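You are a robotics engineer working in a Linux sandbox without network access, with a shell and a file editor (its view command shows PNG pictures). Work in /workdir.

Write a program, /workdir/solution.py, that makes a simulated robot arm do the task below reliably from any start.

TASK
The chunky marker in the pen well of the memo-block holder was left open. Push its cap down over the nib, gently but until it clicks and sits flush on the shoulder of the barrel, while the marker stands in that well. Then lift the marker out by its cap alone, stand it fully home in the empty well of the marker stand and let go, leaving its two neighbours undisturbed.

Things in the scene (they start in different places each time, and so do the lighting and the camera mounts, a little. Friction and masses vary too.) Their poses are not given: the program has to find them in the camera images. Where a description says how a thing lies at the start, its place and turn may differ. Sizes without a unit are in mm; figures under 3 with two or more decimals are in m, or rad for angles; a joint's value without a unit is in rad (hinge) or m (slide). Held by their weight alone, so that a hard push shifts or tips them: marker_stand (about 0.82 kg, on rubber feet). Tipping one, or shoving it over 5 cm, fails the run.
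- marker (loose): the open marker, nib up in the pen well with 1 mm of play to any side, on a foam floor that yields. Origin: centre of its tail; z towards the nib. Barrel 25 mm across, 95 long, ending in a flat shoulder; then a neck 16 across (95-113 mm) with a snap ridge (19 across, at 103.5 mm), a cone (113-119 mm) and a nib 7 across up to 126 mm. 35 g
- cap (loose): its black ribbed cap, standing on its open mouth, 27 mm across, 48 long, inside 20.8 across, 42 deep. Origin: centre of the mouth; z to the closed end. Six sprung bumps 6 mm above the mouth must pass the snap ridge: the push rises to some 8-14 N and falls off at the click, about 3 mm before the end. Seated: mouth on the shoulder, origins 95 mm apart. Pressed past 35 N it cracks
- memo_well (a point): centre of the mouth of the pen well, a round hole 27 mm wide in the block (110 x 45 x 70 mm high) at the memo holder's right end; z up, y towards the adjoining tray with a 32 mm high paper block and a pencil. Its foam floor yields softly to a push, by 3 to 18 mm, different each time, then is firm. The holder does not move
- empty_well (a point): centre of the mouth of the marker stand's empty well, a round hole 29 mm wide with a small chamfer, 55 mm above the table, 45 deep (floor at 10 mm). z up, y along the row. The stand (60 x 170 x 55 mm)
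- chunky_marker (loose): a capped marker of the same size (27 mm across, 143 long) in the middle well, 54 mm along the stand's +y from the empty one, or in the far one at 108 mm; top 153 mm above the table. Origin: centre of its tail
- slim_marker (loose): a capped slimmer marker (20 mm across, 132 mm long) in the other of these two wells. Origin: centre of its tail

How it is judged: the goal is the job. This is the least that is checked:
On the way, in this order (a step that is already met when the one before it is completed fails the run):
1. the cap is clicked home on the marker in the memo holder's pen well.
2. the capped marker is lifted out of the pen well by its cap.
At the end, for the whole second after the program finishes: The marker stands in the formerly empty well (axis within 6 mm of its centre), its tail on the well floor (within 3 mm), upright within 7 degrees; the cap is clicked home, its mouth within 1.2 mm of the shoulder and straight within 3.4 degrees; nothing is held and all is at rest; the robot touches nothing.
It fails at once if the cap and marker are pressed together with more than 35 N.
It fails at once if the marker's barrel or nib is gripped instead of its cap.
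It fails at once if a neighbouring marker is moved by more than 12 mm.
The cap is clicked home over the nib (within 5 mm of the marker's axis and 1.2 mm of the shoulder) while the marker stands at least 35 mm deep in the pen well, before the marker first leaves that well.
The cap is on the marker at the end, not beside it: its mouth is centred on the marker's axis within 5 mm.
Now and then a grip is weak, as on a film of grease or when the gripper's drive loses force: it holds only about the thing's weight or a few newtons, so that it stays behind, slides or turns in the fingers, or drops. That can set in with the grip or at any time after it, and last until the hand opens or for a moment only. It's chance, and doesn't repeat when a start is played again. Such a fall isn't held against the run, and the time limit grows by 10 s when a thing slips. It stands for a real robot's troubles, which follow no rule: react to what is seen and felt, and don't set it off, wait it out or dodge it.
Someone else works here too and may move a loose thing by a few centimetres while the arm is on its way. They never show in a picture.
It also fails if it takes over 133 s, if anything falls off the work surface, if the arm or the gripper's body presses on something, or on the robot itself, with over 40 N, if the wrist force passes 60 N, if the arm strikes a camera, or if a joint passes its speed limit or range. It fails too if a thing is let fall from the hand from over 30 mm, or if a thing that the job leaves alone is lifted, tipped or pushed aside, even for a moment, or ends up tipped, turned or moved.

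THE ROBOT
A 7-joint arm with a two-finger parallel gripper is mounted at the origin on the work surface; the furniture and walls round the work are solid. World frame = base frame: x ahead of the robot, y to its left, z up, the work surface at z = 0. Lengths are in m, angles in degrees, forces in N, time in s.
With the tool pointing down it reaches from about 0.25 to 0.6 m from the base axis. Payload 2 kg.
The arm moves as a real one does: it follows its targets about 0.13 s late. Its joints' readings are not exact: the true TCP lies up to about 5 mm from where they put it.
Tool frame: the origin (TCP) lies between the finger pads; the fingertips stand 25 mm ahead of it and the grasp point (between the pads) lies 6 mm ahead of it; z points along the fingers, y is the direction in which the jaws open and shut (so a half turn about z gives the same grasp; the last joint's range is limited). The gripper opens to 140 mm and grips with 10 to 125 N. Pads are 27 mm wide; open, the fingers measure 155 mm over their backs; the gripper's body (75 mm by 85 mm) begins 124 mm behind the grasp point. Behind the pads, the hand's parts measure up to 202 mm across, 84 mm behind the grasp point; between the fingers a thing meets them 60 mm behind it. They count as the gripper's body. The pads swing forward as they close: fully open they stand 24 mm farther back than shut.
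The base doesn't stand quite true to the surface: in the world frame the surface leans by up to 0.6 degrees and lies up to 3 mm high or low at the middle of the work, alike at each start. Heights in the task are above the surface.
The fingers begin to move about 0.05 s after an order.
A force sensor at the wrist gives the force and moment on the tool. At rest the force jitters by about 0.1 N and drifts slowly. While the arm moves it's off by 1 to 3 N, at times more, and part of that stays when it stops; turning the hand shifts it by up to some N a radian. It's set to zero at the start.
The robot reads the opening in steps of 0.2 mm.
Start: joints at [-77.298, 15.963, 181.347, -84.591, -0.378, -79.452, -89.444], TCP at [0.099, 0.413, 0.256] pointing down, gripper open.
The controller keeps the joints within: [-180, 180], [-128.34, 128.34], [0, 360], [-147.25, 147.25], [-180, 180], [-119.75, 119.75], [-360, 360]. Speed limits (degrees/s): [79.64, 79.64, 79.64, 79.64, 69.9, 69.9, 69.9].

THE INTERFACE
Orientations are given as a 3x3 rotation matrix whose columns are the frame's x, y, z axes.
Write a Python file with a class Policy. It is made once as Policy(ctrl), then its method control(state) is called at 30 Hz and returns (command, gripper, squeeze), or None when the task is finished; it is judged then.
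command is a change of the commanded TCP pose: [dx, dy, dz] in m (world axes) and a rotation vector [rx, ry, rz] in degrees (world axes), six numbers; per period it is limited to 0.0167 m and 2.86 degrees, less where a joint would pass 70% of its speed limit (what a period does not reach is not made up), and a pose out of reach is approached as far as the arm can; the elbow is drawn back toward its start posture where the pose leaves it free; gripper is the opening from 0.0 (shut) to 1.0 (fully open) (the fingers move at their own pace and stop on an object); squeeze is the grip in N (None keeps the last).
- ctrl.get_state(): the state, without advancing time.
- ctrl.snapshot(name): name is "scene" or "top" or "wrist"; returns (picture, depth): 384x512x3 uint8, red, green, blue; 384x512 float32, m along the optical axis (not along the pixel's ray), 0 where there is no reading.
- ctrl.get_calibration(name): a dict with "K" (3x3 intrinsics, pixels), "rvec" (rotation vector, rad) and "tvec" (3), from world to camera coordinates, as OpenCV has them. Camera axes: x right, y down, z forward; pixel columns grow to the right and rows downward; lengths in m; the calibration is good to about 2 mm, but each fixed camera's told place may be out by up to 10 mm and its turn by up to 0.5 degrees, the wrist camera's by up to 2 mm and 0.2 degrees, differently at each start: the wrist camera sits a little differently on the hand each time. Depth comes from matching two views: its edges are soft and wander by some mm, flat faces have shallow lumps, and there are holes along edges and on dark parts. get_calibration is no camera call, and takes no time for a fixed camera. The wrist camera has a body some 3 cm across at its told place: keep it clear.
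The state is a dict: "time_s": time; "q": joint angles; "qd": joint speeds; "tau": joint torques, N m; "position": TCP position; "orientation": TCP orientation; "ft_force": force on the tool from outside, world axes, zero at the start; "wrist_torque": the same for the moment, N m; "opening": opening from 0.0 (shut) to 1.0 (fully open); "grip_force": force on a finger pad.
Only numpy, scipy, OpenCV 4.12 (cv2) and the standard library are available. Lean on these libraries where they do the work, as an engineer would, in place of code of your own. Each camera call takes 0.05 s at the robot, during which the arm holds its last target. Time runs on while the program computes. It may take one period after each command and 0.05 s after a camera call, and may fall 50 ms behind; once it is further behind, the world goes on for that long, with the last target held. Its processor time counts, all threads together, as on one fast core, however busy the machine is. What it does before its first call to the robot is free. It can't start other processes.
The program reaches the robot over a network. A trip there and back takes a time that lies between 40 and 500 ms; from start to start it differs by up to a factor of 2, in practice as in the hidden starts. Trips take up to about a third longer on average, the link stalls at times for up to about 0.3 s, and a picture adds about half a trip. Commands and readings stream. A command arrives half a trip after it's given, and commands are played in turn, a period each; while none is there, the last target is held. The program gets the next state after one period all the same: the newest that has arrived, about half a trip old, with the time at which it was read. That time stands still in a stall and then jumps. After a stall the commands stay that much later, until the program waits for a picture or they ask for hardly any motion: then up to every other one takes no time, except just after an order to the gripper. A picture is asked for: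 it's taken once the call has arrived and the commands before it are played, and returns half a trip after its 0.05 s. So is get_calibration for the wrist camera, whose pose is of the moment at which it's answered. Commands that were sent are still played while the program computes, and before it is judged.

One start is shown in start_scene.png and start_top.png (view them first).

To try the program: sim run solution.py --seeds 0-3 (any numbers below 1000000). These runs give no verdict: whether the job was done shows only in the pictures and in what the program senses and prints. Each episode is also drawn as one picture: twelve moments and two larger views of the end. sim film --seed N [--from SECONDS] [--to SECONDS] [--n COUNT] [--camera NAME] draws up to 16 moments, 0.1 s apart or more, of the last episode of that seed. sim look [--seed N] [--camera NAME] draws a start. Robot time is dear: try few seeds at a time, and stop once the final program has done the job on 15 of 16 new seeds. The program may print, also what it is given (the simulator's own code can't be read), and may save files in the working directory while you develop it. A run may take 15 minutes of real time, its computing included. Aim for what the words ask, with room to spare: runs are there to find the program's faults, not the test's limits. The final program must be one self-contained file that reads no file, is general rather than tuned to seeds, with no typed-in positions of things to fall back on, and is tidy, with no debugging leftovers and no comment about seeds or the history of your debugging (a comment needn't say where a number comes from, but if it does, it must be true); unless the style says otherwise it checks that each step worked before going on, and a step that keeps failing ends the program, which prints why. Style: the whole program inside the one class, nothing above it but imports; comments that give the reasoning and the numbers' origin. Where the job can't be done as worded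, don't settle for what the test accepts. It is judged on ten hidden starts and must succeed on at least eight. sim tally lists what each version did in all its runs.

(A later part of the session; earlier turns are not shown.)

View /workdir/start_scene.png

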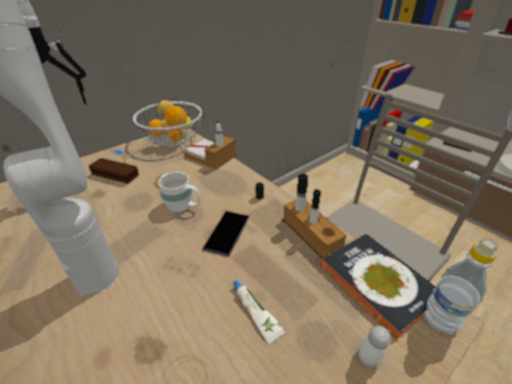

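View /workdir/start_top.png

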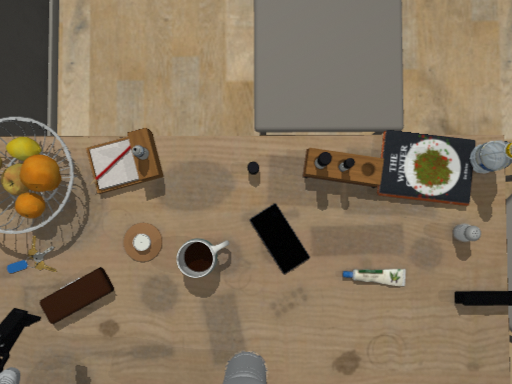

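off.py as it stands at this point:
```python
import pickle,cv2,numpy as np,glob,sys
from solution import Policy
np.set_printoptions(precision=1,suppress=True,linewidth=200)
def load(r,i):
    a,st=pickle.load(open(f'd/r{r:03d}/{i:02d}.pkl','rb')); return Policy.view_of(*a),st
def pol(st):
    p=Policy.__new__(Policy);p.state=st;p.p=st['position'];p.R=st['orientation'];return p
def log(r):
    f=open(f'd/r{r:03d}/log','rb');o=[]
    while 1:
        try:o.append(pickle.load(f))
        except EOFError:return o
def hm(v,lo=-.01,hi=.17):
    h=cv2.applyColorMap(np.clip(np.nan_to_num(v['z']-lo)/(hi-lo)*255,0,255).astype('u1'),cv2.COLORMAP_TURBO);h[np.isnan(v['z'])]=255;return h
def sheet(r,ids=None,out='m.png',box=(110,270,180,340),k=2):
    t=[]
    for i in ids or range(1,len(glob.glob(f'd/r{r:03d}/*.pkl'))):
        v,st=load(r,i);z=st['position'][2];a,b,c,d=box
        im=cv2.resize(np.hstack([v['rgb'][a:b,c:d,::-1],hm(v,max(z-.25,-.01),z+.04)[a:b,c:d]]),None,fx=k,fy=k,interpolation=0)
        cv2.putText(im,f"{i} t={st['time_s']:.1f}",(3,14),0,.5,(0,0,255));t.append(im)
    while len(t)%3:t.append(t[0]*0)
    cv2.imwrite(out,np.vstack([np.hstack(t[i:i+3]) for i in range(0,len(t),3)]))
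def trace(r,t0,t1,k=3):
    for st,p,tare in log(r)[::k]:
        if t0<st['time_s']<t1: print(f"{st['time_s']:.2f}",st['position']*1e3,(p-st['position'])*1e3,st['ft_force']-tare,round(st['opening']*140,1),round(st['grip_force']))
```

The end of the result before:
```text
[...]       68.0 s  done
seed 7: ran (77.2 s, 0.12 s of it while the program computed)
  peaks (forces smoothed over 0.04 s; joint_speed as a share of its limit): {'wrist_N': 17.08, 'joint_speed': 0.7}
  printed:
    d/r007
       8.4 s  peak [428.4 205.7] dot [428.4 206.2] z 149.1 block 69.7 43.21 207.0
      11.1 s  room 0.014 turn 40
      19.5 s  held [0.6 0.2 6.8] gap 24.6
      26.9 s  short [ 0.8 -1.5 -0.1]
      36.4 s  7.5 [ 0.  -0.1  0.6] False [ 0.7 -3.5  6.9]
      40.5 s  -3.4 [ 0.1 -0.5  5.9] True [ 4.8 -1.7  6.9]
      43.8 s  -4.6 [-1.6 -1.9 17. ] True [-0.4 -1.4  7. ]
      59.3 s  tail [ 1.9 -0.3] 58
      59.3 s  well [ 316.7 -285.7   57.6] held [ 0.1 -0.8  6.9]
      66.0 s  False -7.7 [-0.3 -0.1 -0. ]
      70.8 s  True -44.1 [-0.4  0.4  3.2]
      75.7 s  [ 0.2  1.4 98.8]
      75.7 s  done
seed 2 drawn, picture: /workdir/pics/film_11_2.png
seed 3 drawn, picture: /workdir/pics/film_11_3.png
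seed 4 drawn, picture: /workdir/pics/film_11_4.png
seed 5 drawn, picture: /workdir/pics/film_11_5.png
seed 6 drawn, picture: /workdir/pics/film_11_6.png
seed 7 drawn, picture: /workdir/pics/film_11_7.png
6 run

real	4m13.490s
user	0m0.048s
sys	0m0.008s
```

```bash
cd /workdir; python3 -c "
from off import *
sheet(2,[2,3,4],'a.png',box=(60,280,96,416),k=1);sheet(7,[6,7,8],'b.png');sheet(5,[9,10,11,12,13,14][:len(glob.glob('d/r005/*.pkl'))-9],'c.png')
cv2.imwrite('m.png',np.vstack([cv2.imread(x+'.png') for x in 'abc']))
for st,p,t in log(2)[:190:10]: print(round(st['time_s'],1),st['q'],st['qd'])
trace(5,26,36,6)
"
```

View /workdir/m.png

```text
0.0 [-77.3  16.  181.3 -84.6  -0.4 -79.5 -89.4] [ 0.   0.1 -0.  -0.1  0.  -0.1 -0. ]
1.0 [-77.3  16.  181.3 -84.6  -0.4 -79.5 -89.4] [-0.  -0.  -0.  -0.  -0.  -0.1 -0. ]
1.3 [-76.5  15.7 181.4 -85.1  -0.4 -79.2 -87.7] [ 7.  -2.5  0.6 -4.6 -0.1  2.1 15.9]
1.7 [-72.   14.3 182.  -87.8  -0.5 -77.9 -77.6] [18.8 -4.6  2.7 -9.4 -0.5  4.7 41.2]
2.0 [-65.1  13.1 183.2 -90.5  -0.7 -76.4 -62.3] [21.6 -2.   4.5 -6.4 -0.9  4.5 48.8]
2.3 [-58.5  13.  184.6 -91.8  -1.1 -75.2 -47.2] [21.3  1.2  4.6 -2.3 -1.2  3.1 48.7]
2.7 [-51.   14.1 186.1 -91.8  -1.5 -74.3 -30.1] [21.8  4.6  3.8  2.5 -1.5  2.1 48.8]
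3.0 [-43.6  16.2 187.2 -90.1  -2.1 -73.8 -13.8] [23.1  8.   1.4  7.4 -1.5  0.7 48.2]
3.4 [-36.9  18.8 187.  -87.5  -2.3 -73.8  -0.7] [15.4  6.6 -1.7  7.1 -0.3 -0.4 28.2]
3.7 [-33.7  20.2 186.4 -86.   -2.3 -74.    4.7] [ 3.6  1.3 -1.9  1.4  0.5 -0.1  4.1]
4.0 [-33.2  20.3 185.8 -85.9  -2.1 -74.    4.8] [ 1.   0.  -1.7  0.1  0.6 -0.  -0.5]
4.3 [-32.9  20.3 185.3 -85.9  -1.9 -74.    4.6] [ 1.1 -0.1 -1.4 -0.   0.5 -0.  -0.4]
4.7 [-32.5  20.3 184.8 -85.9  -1.7 -74.    4.5] [ 1.   0.1 -1.4 -0.1  0.5  0.1 -0.3]
5.0 [-32.2  20.3 184.4 -85.9  -1.6 -73.9   4.3] [ 0.7  0.1 -1.1  0.1  0.4  0.  -0.4]
5.4 [-32.   20.3 184.  -85.8  -1.5 -73.9   4.2] [ 0.6 -0.  -1.   0.   0.4  0.  -0.4]
5.7 [-31.8  20.3 183.8 -85.8  -1.4 -73.9   4.1] [ 0.5 -0.1 -1.   0.   0.4 -0.2 -0.3]
6.0 [-31.6  20.3 183.5 -85.8  -1.2 -73.9   4. ] [ 0.6 -0.1 -0.6 -0.1  0.2  0.1 -0.3]
6.3 [-31.4  20.3 183.2 -85.8  -1.2 -73.9   3.9] [ 0.4  0.  -0.6  0.1  0.2  0.1 -0.3]
6.7 [-31.2  20.3 183.  -85.8  -1.1 -73.9   4. ] [ 2.1  0.8 -0.9  1.2  0.1 -0.1  3.7]
26.15 [441.  201.  168.2] [-0.1  0.2 -1.7] [-0.3 -0.3  0.8] 24.6 50
27.03 [441.  201.  166.7] [-0.1  0.2 -1.1] [-0.1 -0.3  0.9] 24.6 50
27.23 [440.9 201.  166.7] [-0.1  0.2 -2.5] [-0.1 -0.3  0.9] 24.6 50
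27.44 [441.  201.  166.6] [-0.1  0.2 -3.8] [-0.2 -0.3  1.1] 24.6 50
27.57 [441.  201.  166.1] [-0.2  0.2 -4.1] [-0.2 -0.5  2.3] 24.6 50
27.83 [441.4 201.  165.1] [-0.6  0.2 -3.8] [-1.  -1.   5.4] 24.6 50
28.02 [441.6 201.  164.6] [-1.   0.1 -3.9] [-1.2 -1.3  7. ] 24.6 50
28.23 [441.7 201.  164.3] [-1.4  0.  -4.2] [-1.5 -1.4  8.2] 24.6 50
28.43 [441.8 201.  164.1] [-1.8 -0.1 -4.4] [-1.4 -1.5  9. ] 24.6 50
28.63 [441.8 200.9 163.9] [-2.2 -0.2 -4.7] [-1.6 -1.5 10.1] 24.6 50
28.84 [441.8 201.  163.4] [-2.5 -0.5 -4.7] [-1.  -1.3  9.6] 24.6 50
28.99 [441.7 201.  163.1] [-2.7 -0.5 -4.9] [-1.  -1.2  9.7] 24.6 50
29.23 [440.2 200.6 160.7] [-1.4 -0.2 -3. ] [-0.6 -0.8  5. ] 24.6 50
29.41 [440.2 200.4 160.5] [-1.2  0.1 -3.5] [-0.6 -0.9  6.1] 24.6 50
29.64 [440.1 200.3 160.4] [-1.   0.2 -3.9] [-0.7 -0.9  7.2] 24.6 50
29.81 [440.1 200.3 160.3] [-0.9  0.2 -4.4] [-1.  -1.   8.1] 24.6 50
30.02 [440.4 200.5 160.1] [-1.2  0.1 -4.7] [-1.  -1.2  9.6] 24.6 50
30.24 [440.7 200.7 159.9] [-1.5 -0.1 -5. ] [-1.1 -1.2 10.9] 24.6 51
30.43 [441.  200.8 159.8] [-1.8 -0.2 -5.3] [-1.2 -1.1 12. ] 24.6 51
30.63 [441.2 200.9 159.7] [-2.2 -0.4 -5.5] [-1.3 -1.1 12.9] 24.6 51
30.82 [441.3 201.  159.6] [-2.5 -0.6 -5.8] [-1.5 -1.3 13.9] 24.6 51
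31.04 [441.3 201.  159.4] [-2.8 -0.7 -6. ] [-1.6 -1.3 14.6] 24.6 51
31.94 [441.2 200.9 159.2] [-2.8 -0.8 -5.4] [-1.6 -1.4 16.5] 24.9 51
32.17 [441.2 200.9 159.2] [-3.  -0.9 -3.8] [-1.7 -1.4 16.5] 24.9 51
32.36 [441.2 200.9 159.2] [-3.2 -1.  -2.2] [-1.7 -1.4 16.5] 24.9 51
32.58 [440.8 200.8 159.4] [-3.1 -0.9 -0.9] [-1.2 -1.2 13.8] 24.6 51
32.75 [440.3 200.4 159.8] [-2.6 -0.6  0.3] [-0.9 -1.1 10.7] 24.6 51
32.97 [439.5 200.  160.3] [-1.7 -0.1  1.4] [-0.4 -0.9  7.2] 24.6 50
33.18 [438.8 199.7 160.8] [-0.6  0.4  2.1] [ 0.  -0.8  3.7] 24.6 50
33.38 [438.3 199.6 161.1] [0.4 0.8 2.6] [ 0.1 -0.4  0.7] 24.6 50
33.58 [438.1 199.6 161.9] [0.5 0.7 1.8] [ 0.2 -0.4  0.1] 24.6 50
33.76 [438.3 199.7 162.7] [0.3 0.6 1. ] [ 0.2 -0.4 -0.2] 24.6 50
33.94 [438.6 200.  163.4] [0.1 0.4 0.3] [ 0.2 -0.4 -0.2] 24.6 50
34.18 [438.6 200.  163.5] [0.3 0.4 3.2] [ 0.2 -0.3 -0.3] 24.6 50
34.36 [438.6 200.  163.5] [ 1.5  0.8 17.3] [ 0.1 -0.4 -0.3] 24.6 50
34.58 [438.6 200.  163.5] [ 1.8  0.9 20.2] [ 0.1 -0.3 -0.3] 24.6 50
34.77 [438.6 199.9 166.2] [ 1.7  0.9 17.5] [ 0.1 -0.6 -1.1] 24.6 50
34.91 [439.4 200.2 174.8] [1.  0.6 8.9] [ 0.1 -0.4 -0.4] 24.6 50
35.17 [440.3 200.6 183.5] [0.  0.3 0.2] [-0.2 -0.3 -0.4] 24.6 50
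```

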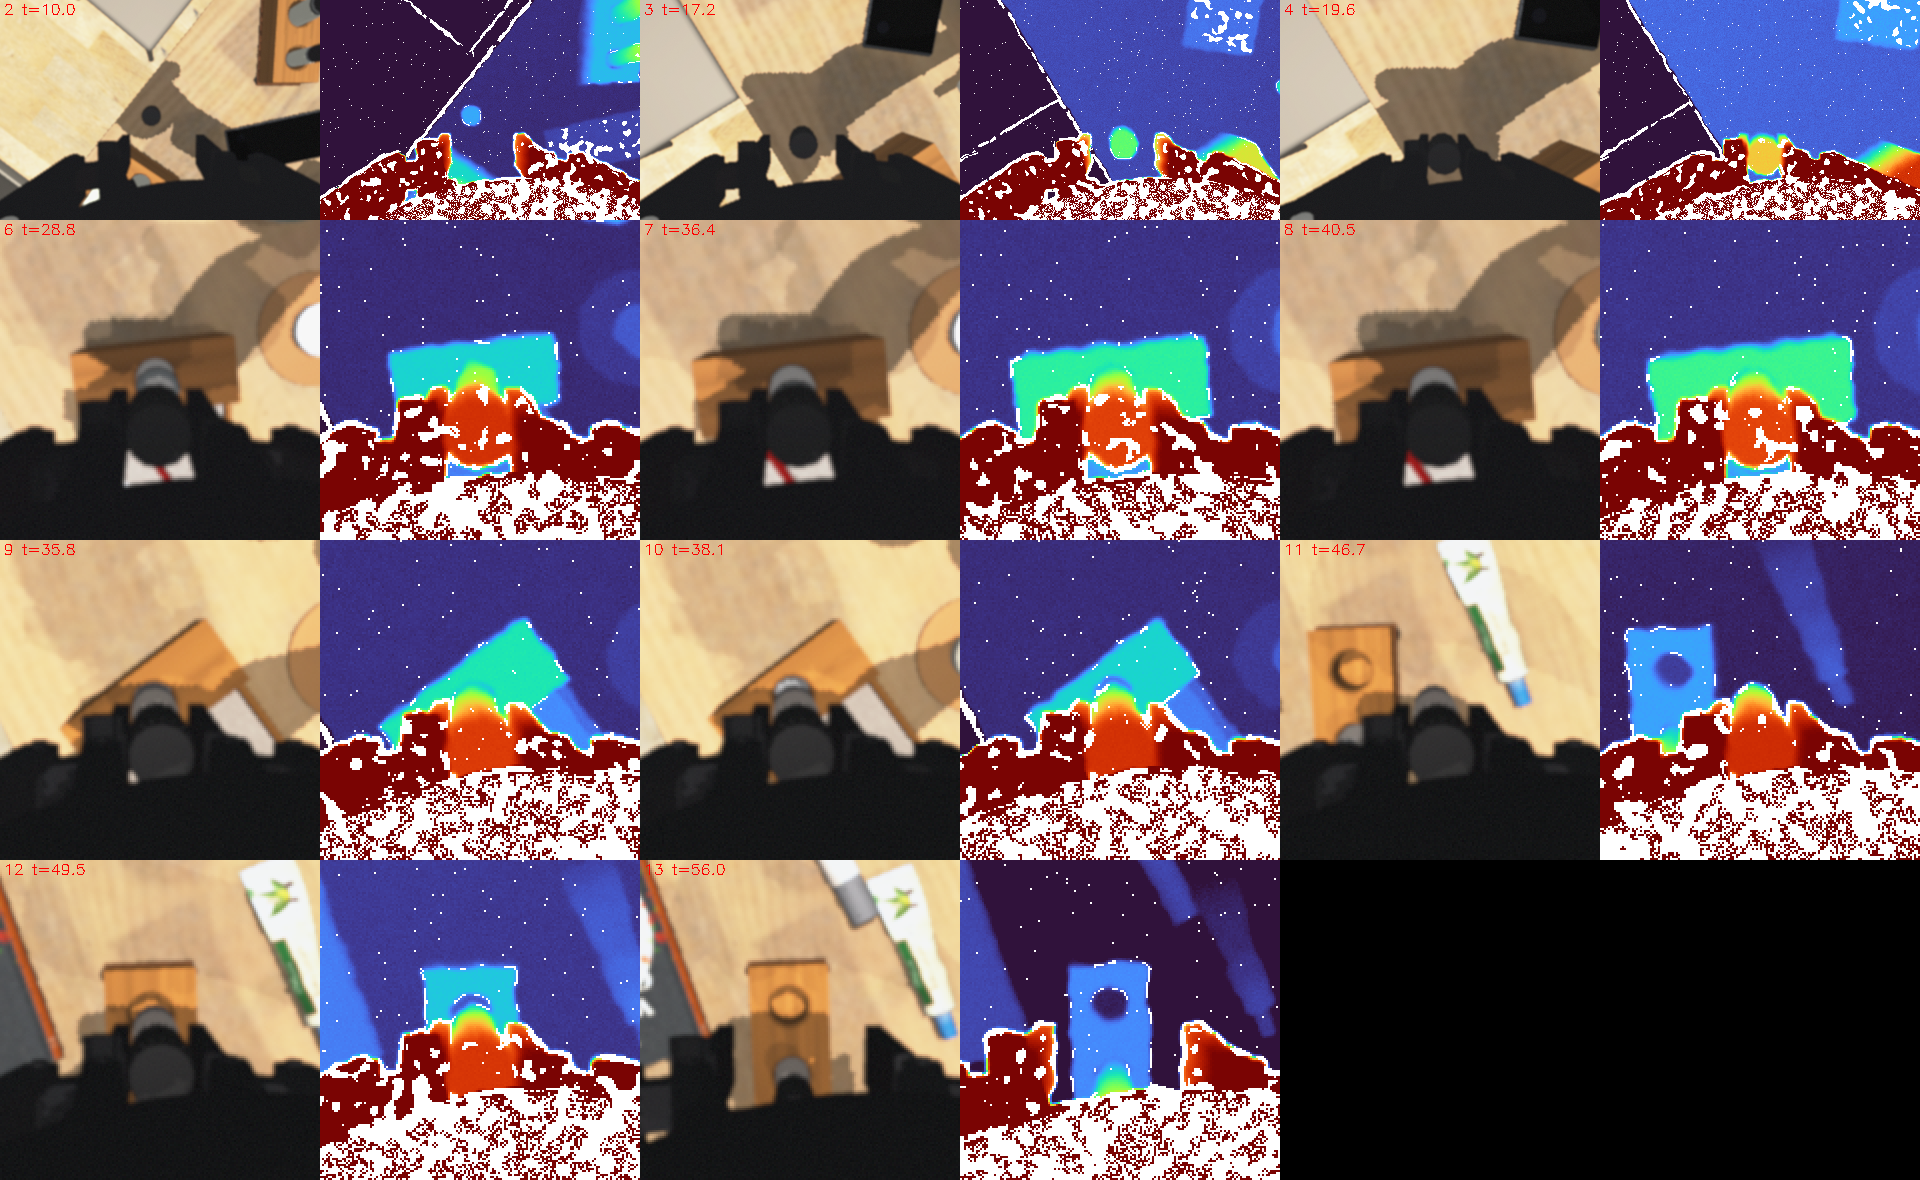

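```bash
cd /workdir; cat > an3.py <<'E'
from off import *
from scipy import ndimage, optimize
def rim(view,centre,radius,A,spread=55):
    c=np.array(centre,float)
    ang=np.radians(np.linspace(-spread,spread,23))
    n=-np.outer(np.cos(ang),A[:,0])+np.outer(np.sin(ang),A[:,1])
    px=np.linalg.norm(c-view['eye'])/view['K'][0,0]
    s=np.arange(-4,4.01,.25)*px
    img=view['rgb'].astype('f4')
    for it in range(3):
        P=c+n[:,None]*(radius+s)[None,:,None]
        uv=(P-view['eye'])@view['R']@view['K'].T;uv=(uv[...,:2]/uv[...,2:]).astype('f4')
        col=cv2.remap(img,uv[...,0],uv[...,1],cv2.INTER_CUBIC)
        g=np.linalg.norm(col[:,4:]-col[:,:-4],axis=2); ss=s[2:-2]
        w=np.maximum(g-.7*g.max(1,keepdims=True),0); e=(w*ss).sum(1)/w.sum(1)
        N=n@A[:,:2]
        r=optimize.least_squares(lambda d:N@d-e,[0,0],loss='cauchy',f_scale=.3*px)
        c+=A[:,:2]@r.x
    return c,np.median(abs(r.fun))/px,np.median(g.max(1))
if __name__=='__main__':
  for r in range(1,8):
    print('run',r)
    for i in range(1,len(glob.glob(f'd/r{r:03d}/*.pkl'))):
        v,st=load(r,i);p=pol(st);A=st['orientation']
        if p.gap>.03: continue
        h=p.cap_in_hand(v)
        m,res,g=rim(v,p.tcp+[0,0,h[2]-.048],.0135,A,40)
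        t,res2,g2=rim(v,p.tcp+[0,0,h[2]-.143],.0125,A)
        print(i,f"z={p.tcp[2]*1e3:.0f}",'held',h@A*1e3,'mouth',((m-p.tcp)@A*1e3)[:2],f'{res:.2f} {g:.0f}','tail',((t-p.tcp)@A*1e3)[:2],f'{res2:.2f} {g2:.0f}')
E
python3 an3.py; python3 -c "
from off import *
import os
t=[]
for r in range(1,8):
  n=len(glob.glob(f'd/r{r:03d}/*.pkl'))
  t.append(np.vstack([cv2.resize(load(r,i)[0]['rgb'][160:250,228:288,::-1],None,fx=4,fy=4,interpolation=cv2.INTER_CUBIC) for i in (5,n-3,n-2)]))
cv2.imwrite('m.png',np.hstack(t))"
```

View /workdir/m.png

```text
run 1
3 z=43 held [-0.4  0.7 -6.8] mouth [0.8 1. ] 0.39 65 tail [-3.  3.] 0.50 5
4 z=63 held [-0.7  1.  -6.8] mouth [ 0.  -0.5] 0.61 53 tail [-4.9  4. ] 1.20 5
5 z=210 held [-0.9  1.2 -6.8] mouth [1.8 0.7] 0.15 122 tail [-2.8  0.6] 1.00 1
6 z=163 held [-0.2  1.  -6.8] mouth [0.8 1.5] 0.17 47 tail [ 1.5 -1. ] 0.18 35
7 z=161 held [-0.5  1.1 -6.9] mouth [0.6 1.2] 0.11 47 tail [ 1.7 -2.8] 0.18 34
8 z=165 held [-0.7  0.5 -6.8] mouth [0.8 1.8] 0.15 45 tail [1.6 2. ] 0.22 36
9 z=231 held [-0.8  1.  -6.8] mouth [1.1 1.5] 0.12 45 tail [-3.7  3.6] 0.54 39
10 z=251 held [-0.8  0.9 -6.8] mouth [0.9 0.7] 0.11 47 tail [1.8 2.1] 0.06 63
11 z=200 held [-0.4  0.7 -6.7] mouth [1.1 1.4] 0.13 48 tail [1.8 2.2] 0.17 24
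run 2
4 z=42 held [ 0.1 -0.2 -7.1] mouth [2.1 0. ] 0.06 47 tail [ 2.2 -0.7] 1.39 3
5 z=56 held [-0.1 -0.7 -7.1] mouth [2.1 0. ] 0.10 47 tail [ 1.7 -1.2] 0.62 3
6 z=221 held [-0.3 -0.5 -7. ] mouth [2.3 0.1] 0.17 59 tail [-1.3  0. ] 0.22 41
7 z=167 held [-0.2 -0.3 -7. ] mouth [-0.3 -0.1] 0.13 42 tail [ 2.1 -1.4] 0.16 40
8 z=157 held [ 0.4 -0.2 -7.1] mouth [ 1.2 -0.1] 0.14 57 tail [ 3.8 -1.5] 0.20 40
9 z=156 held [ 0.1 -0.  -7.1] mouth [ 1.3 -0.4] 0.14 59 tail [ 4.3 -3.4] 0.17 40
10 z=180 held [-0.  -0.3 -7.1] mouth [1.4 0.3] 0.12 59 tail [ 4.3 -0.2] 0.14 31
11 z=217 held [-0.3 -0.3 -7. ] mouth [1.4 0.3] 0.08 59 tail [ 4.5 -0.3] 0.13 31
12 z=246 held [-0.  -0.1 -7. ] mouth [1.4 0.3] 0.14 59 tail [ 4.5 -0.2] 0.16 30
13 z=198 held [ 0.1 -0.2 -7.1] mouth [1.4 0.3] 0.11 58 tail [ 4.4 -0.6] 0.22 31
run 3
4 z=43 held [ 0.2 -0.9 -6.8] mouth [ 2.2 -0.5] 0.07 52 tail [2.  7.1] 0.63 3
5 z=58 held [ 0.1 -0.7 -6.8] mouth [ 2.2 -0.5] 0.05 52 tail [-3.3  3.5] 0.83 3
6 z=220 held [-0.5 -0.3 -6.7] mouth [ 2.3 -0.5] 0.11 75 tail [-1.1 -1.8] 0.48 28
7 z=167 held [-0.3 -0.3 -6.8] mouth [ 0.5 -0.9] 0.34 38 tail [ 3.1 -1.3] 0.10 28
8 z=159 held [-0.3 -0.1 -6.8] mouth [ 1.3 -0.5] 0.13 52 tail [ 3.6 -2.5] 0.16 28
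9 z=158 held [-0.2 -0.2 -6.8] mouth [ 1.2 -0.6] 0.13 53 tail [ 3.3 -2.5] 0.14 28
10 z=182 held [-0.4 -0.3 -6.8] mouth [ 1.5 -0.4] 0.15 52 tail [ 3.5 -0.9] 0.22 26
11 z=218 held [-0.1 -0.5 -6.8] mouth [ 1.4 -0.4] 0.10 52 tail [ 1.3 -2.9] 0.46 27
12 z=246 held [-0.2 -0.6 -6.8] mouth [ 1.4 -0.6] 0.10 53 tail [ 1.5 -0.5] 0.05 64
13 z=200 held [-0.3 -0.5 -6.8] mouth [ 1.5 -0.4] 0.10 52 tail [ 1.3 -3.2] 0.29 29
run 4
4 z=41 held [-0.7  0.2 -7. ] mouth [ 2.1 -0.1] 0.10 49 tail [-3.2  0.8] 0.46 12
5 z=56 held [-0.9  0.2 -6.9] mouth [ 2.2 -0.1] 0.07 48 tail [-3.3 -3.1] 0.54 12
6 z=220 held [-0.9  0.2 -6.8] mouth [ 2.3 -0.1] 0.09 69 tail [ 3.  -2.3] 0.32 31
7 z=167 held [-1.1 -0.1 -6.9] mouth [ 1.4 -0.2] 0.31 33 tail [ 0.3 -2.2] 0.11 26
8 z=157 held [-1. -0. -7.] mouth [1.1 0.2] 0.10 46 tail [ 2.6 -0.9] 0.13 26
9 z=157 held [-1.4 -0.2 -7. ] mouth [1.  0.1] 0.04 46 tail [ 1.4 -3.1] 0.17 26
10 z=180 held [-1.   0.1 -6.9] mouth [1.5 0.4] 0.10 47 tail [-1.1 -1.4] 0.13 31
11 z=216 held [-1.  -0.2 -6.8] mouth [ 1.4 -0. ] 0.10 50 tail [-3.6 -1.1] 0.28 29
12 z=246 held [-0.7  0.1 -6.8] mouth [ 1.4 -0.3] 0.12 47 tail [ 1.3 -0.1] 0.10 38
13 z=198 held [-1.3 -0.1 -6.9] mouth [1.5 0.1] 0.07 46 tail [1.8 0.7] 0.29 27
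run 5
4 z=41 held [-2.6  0.1 -6.8] mouth [ 1.8 -0.5] 0.08 50 tail [-1.  -3.7] 0.95 3
5 z=56 held [-2.2 -0.  -6.9] mouth [ 1.8 -0.5] 0.10 50 tail [-7.5 -1.9] 1.05 47
6 z=220 held [-2.7 -0.3 -6.8] mouth [ 1.9 -0.5] 0.09 71 tail [-5.6  0.4] 0.11 41
7 z=167 held [-2.2 -0.4 -6.9] mouth [ 0.3 -0.8] 0.31 39 tail [-1.5 -0.8] 0.30 56
8 z=159 held [-2.2  0.2 -6.9] mouth [ 0.7 -0.5] 0.13 49 tail [-0.6 -2.7] 0.33 26
9 z=183 held [-2.9 -0.4 -6.7] mouth [ 1.2 -0.3] 0.13 51 tail [-1.2 -0.5] 0.25 51
10 z=218 held [-2.9 -0.5 -6.7] mouth [ 1.6 -0.5] 0.12 51 tail [ 1.3 -0.5] 0.30 70
11 z=246 held [-2.6 -0.2 -6.8] mouth [ 1.5 -0.5] 0.11 48 tail [ 1.6 -0.5] 0.07 81
12 z=200 held [-2.8  0.  -6.8] mouth [ 1.5 -0.4] 0.08 46 tail [ 1.6 -0.3] 0.14 53
run 6
4 z=44 held [-0.3 -0.8 -6.8] mouth [ 1.3 -0.7] 0.19 97 tail [2.9 2.9] 2.35 5
5 z=59 held [-0.6 -0.7 -6.8] mouth [ 1.4 -0.6] 0.20 82 tail [-0.9 -8.5] 0.64 6
6 z=222 held [-0.7 -0.5 -6.8] mouth [ 1.5 -0.6] 0.16 71 tail [ 3.4 -2.1] 0.15 83
7 z=169 held [-0.6 -0.6 -6.8] mouth [ 0.4 -0.3] 0.27 43 tail [ 1.5 -1.7] 0.23 52
8 z=159 held [-0.7 -0.5 -6.8] mouth [ 0.1 -0.3] 0.15 45 tail [ 2.6 -0.9] 0.37 46
9 z=153 held [-0.7 -0.7 -6.9] mouth [ 0.6 -0.6] 0.10 53 tail [ 3.2 -4. ] 0.23 44
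10 z=182 held [-0.6 -0.8 -6.8] mouth [ 0.9 -0.5] 0.20 53 tail [ 0.2 -0.5] 0.23 59
11 z=219 held [-0.6 -0.9 -6.8] mouth [ 0.8 -0.5] 0.15 55 tail [-3.  -0.4] 0.28 51
12 z=246 held [-0.5 -0.8 -6.8] mouth [ 1.  -0.4] 0.17 58 tail [ 0.4 -0.4] 0.05 68
13 z=201 held [-0.7 -0.7 -6.8] mouth [ 0.9 -0.3] 0.18 58 tail [ 0.4 -1.4] 0.14 51
run 7
4 z=42 held [ 0.   0.6 -6.8] mouth [1.5 0.2] 0.09 39 tail [-3.5 -2.8] 0.34 18
5 z=57 held [ 0.6 -1.  -6.9] mouth [1.5 0.3] 0.09 40 tail [-2.5 -4.2] 0.96 22
6 z=220 held [-1.3  1.9 -6.9] mouth [1.6 0.4] 0.14 59 tail [-1.7 -2.6] 0.16 37
7 z=167 held [-2.7  2.3 -6.9] mouth [-0.5  1. ] 0.19 45 tail [1.4 0.5] 0.19 39
8 z=156 held [ 0.8  5.1 -6.9] mouth [0.4 0.6] 0.15 56 tail [2.5 0.2] 0.14 39
9 z=154 held [-1.4  0.4 -7.1] mouth [0.3 0.6] 0.28 56 tail [ 1.7 -1. ] 0.16 39
10 z=181 held [-1.8 -1.  -6.9] mouth [0.7 0.5] 0.13 56 tail [ 3.2 -0.1] 0.14 33
11 z=218 held [-1.3 -0.8 -6.9] mouth [0.8 0.5] 0.08 59 tail [ 3.8 -0.2] 0.09 34
12 z=246 held [-0.7  0.4 -6.9] mouth [0.8 0.5] 0.10 59 tail [ 2.3 -2.1] 0.24 34
13 z=200 held [-0.3  0.6 -6.9] mouth [0.8 0.6] 0.08 58 tail [ 3.8 -0.4] 0.21 34
```

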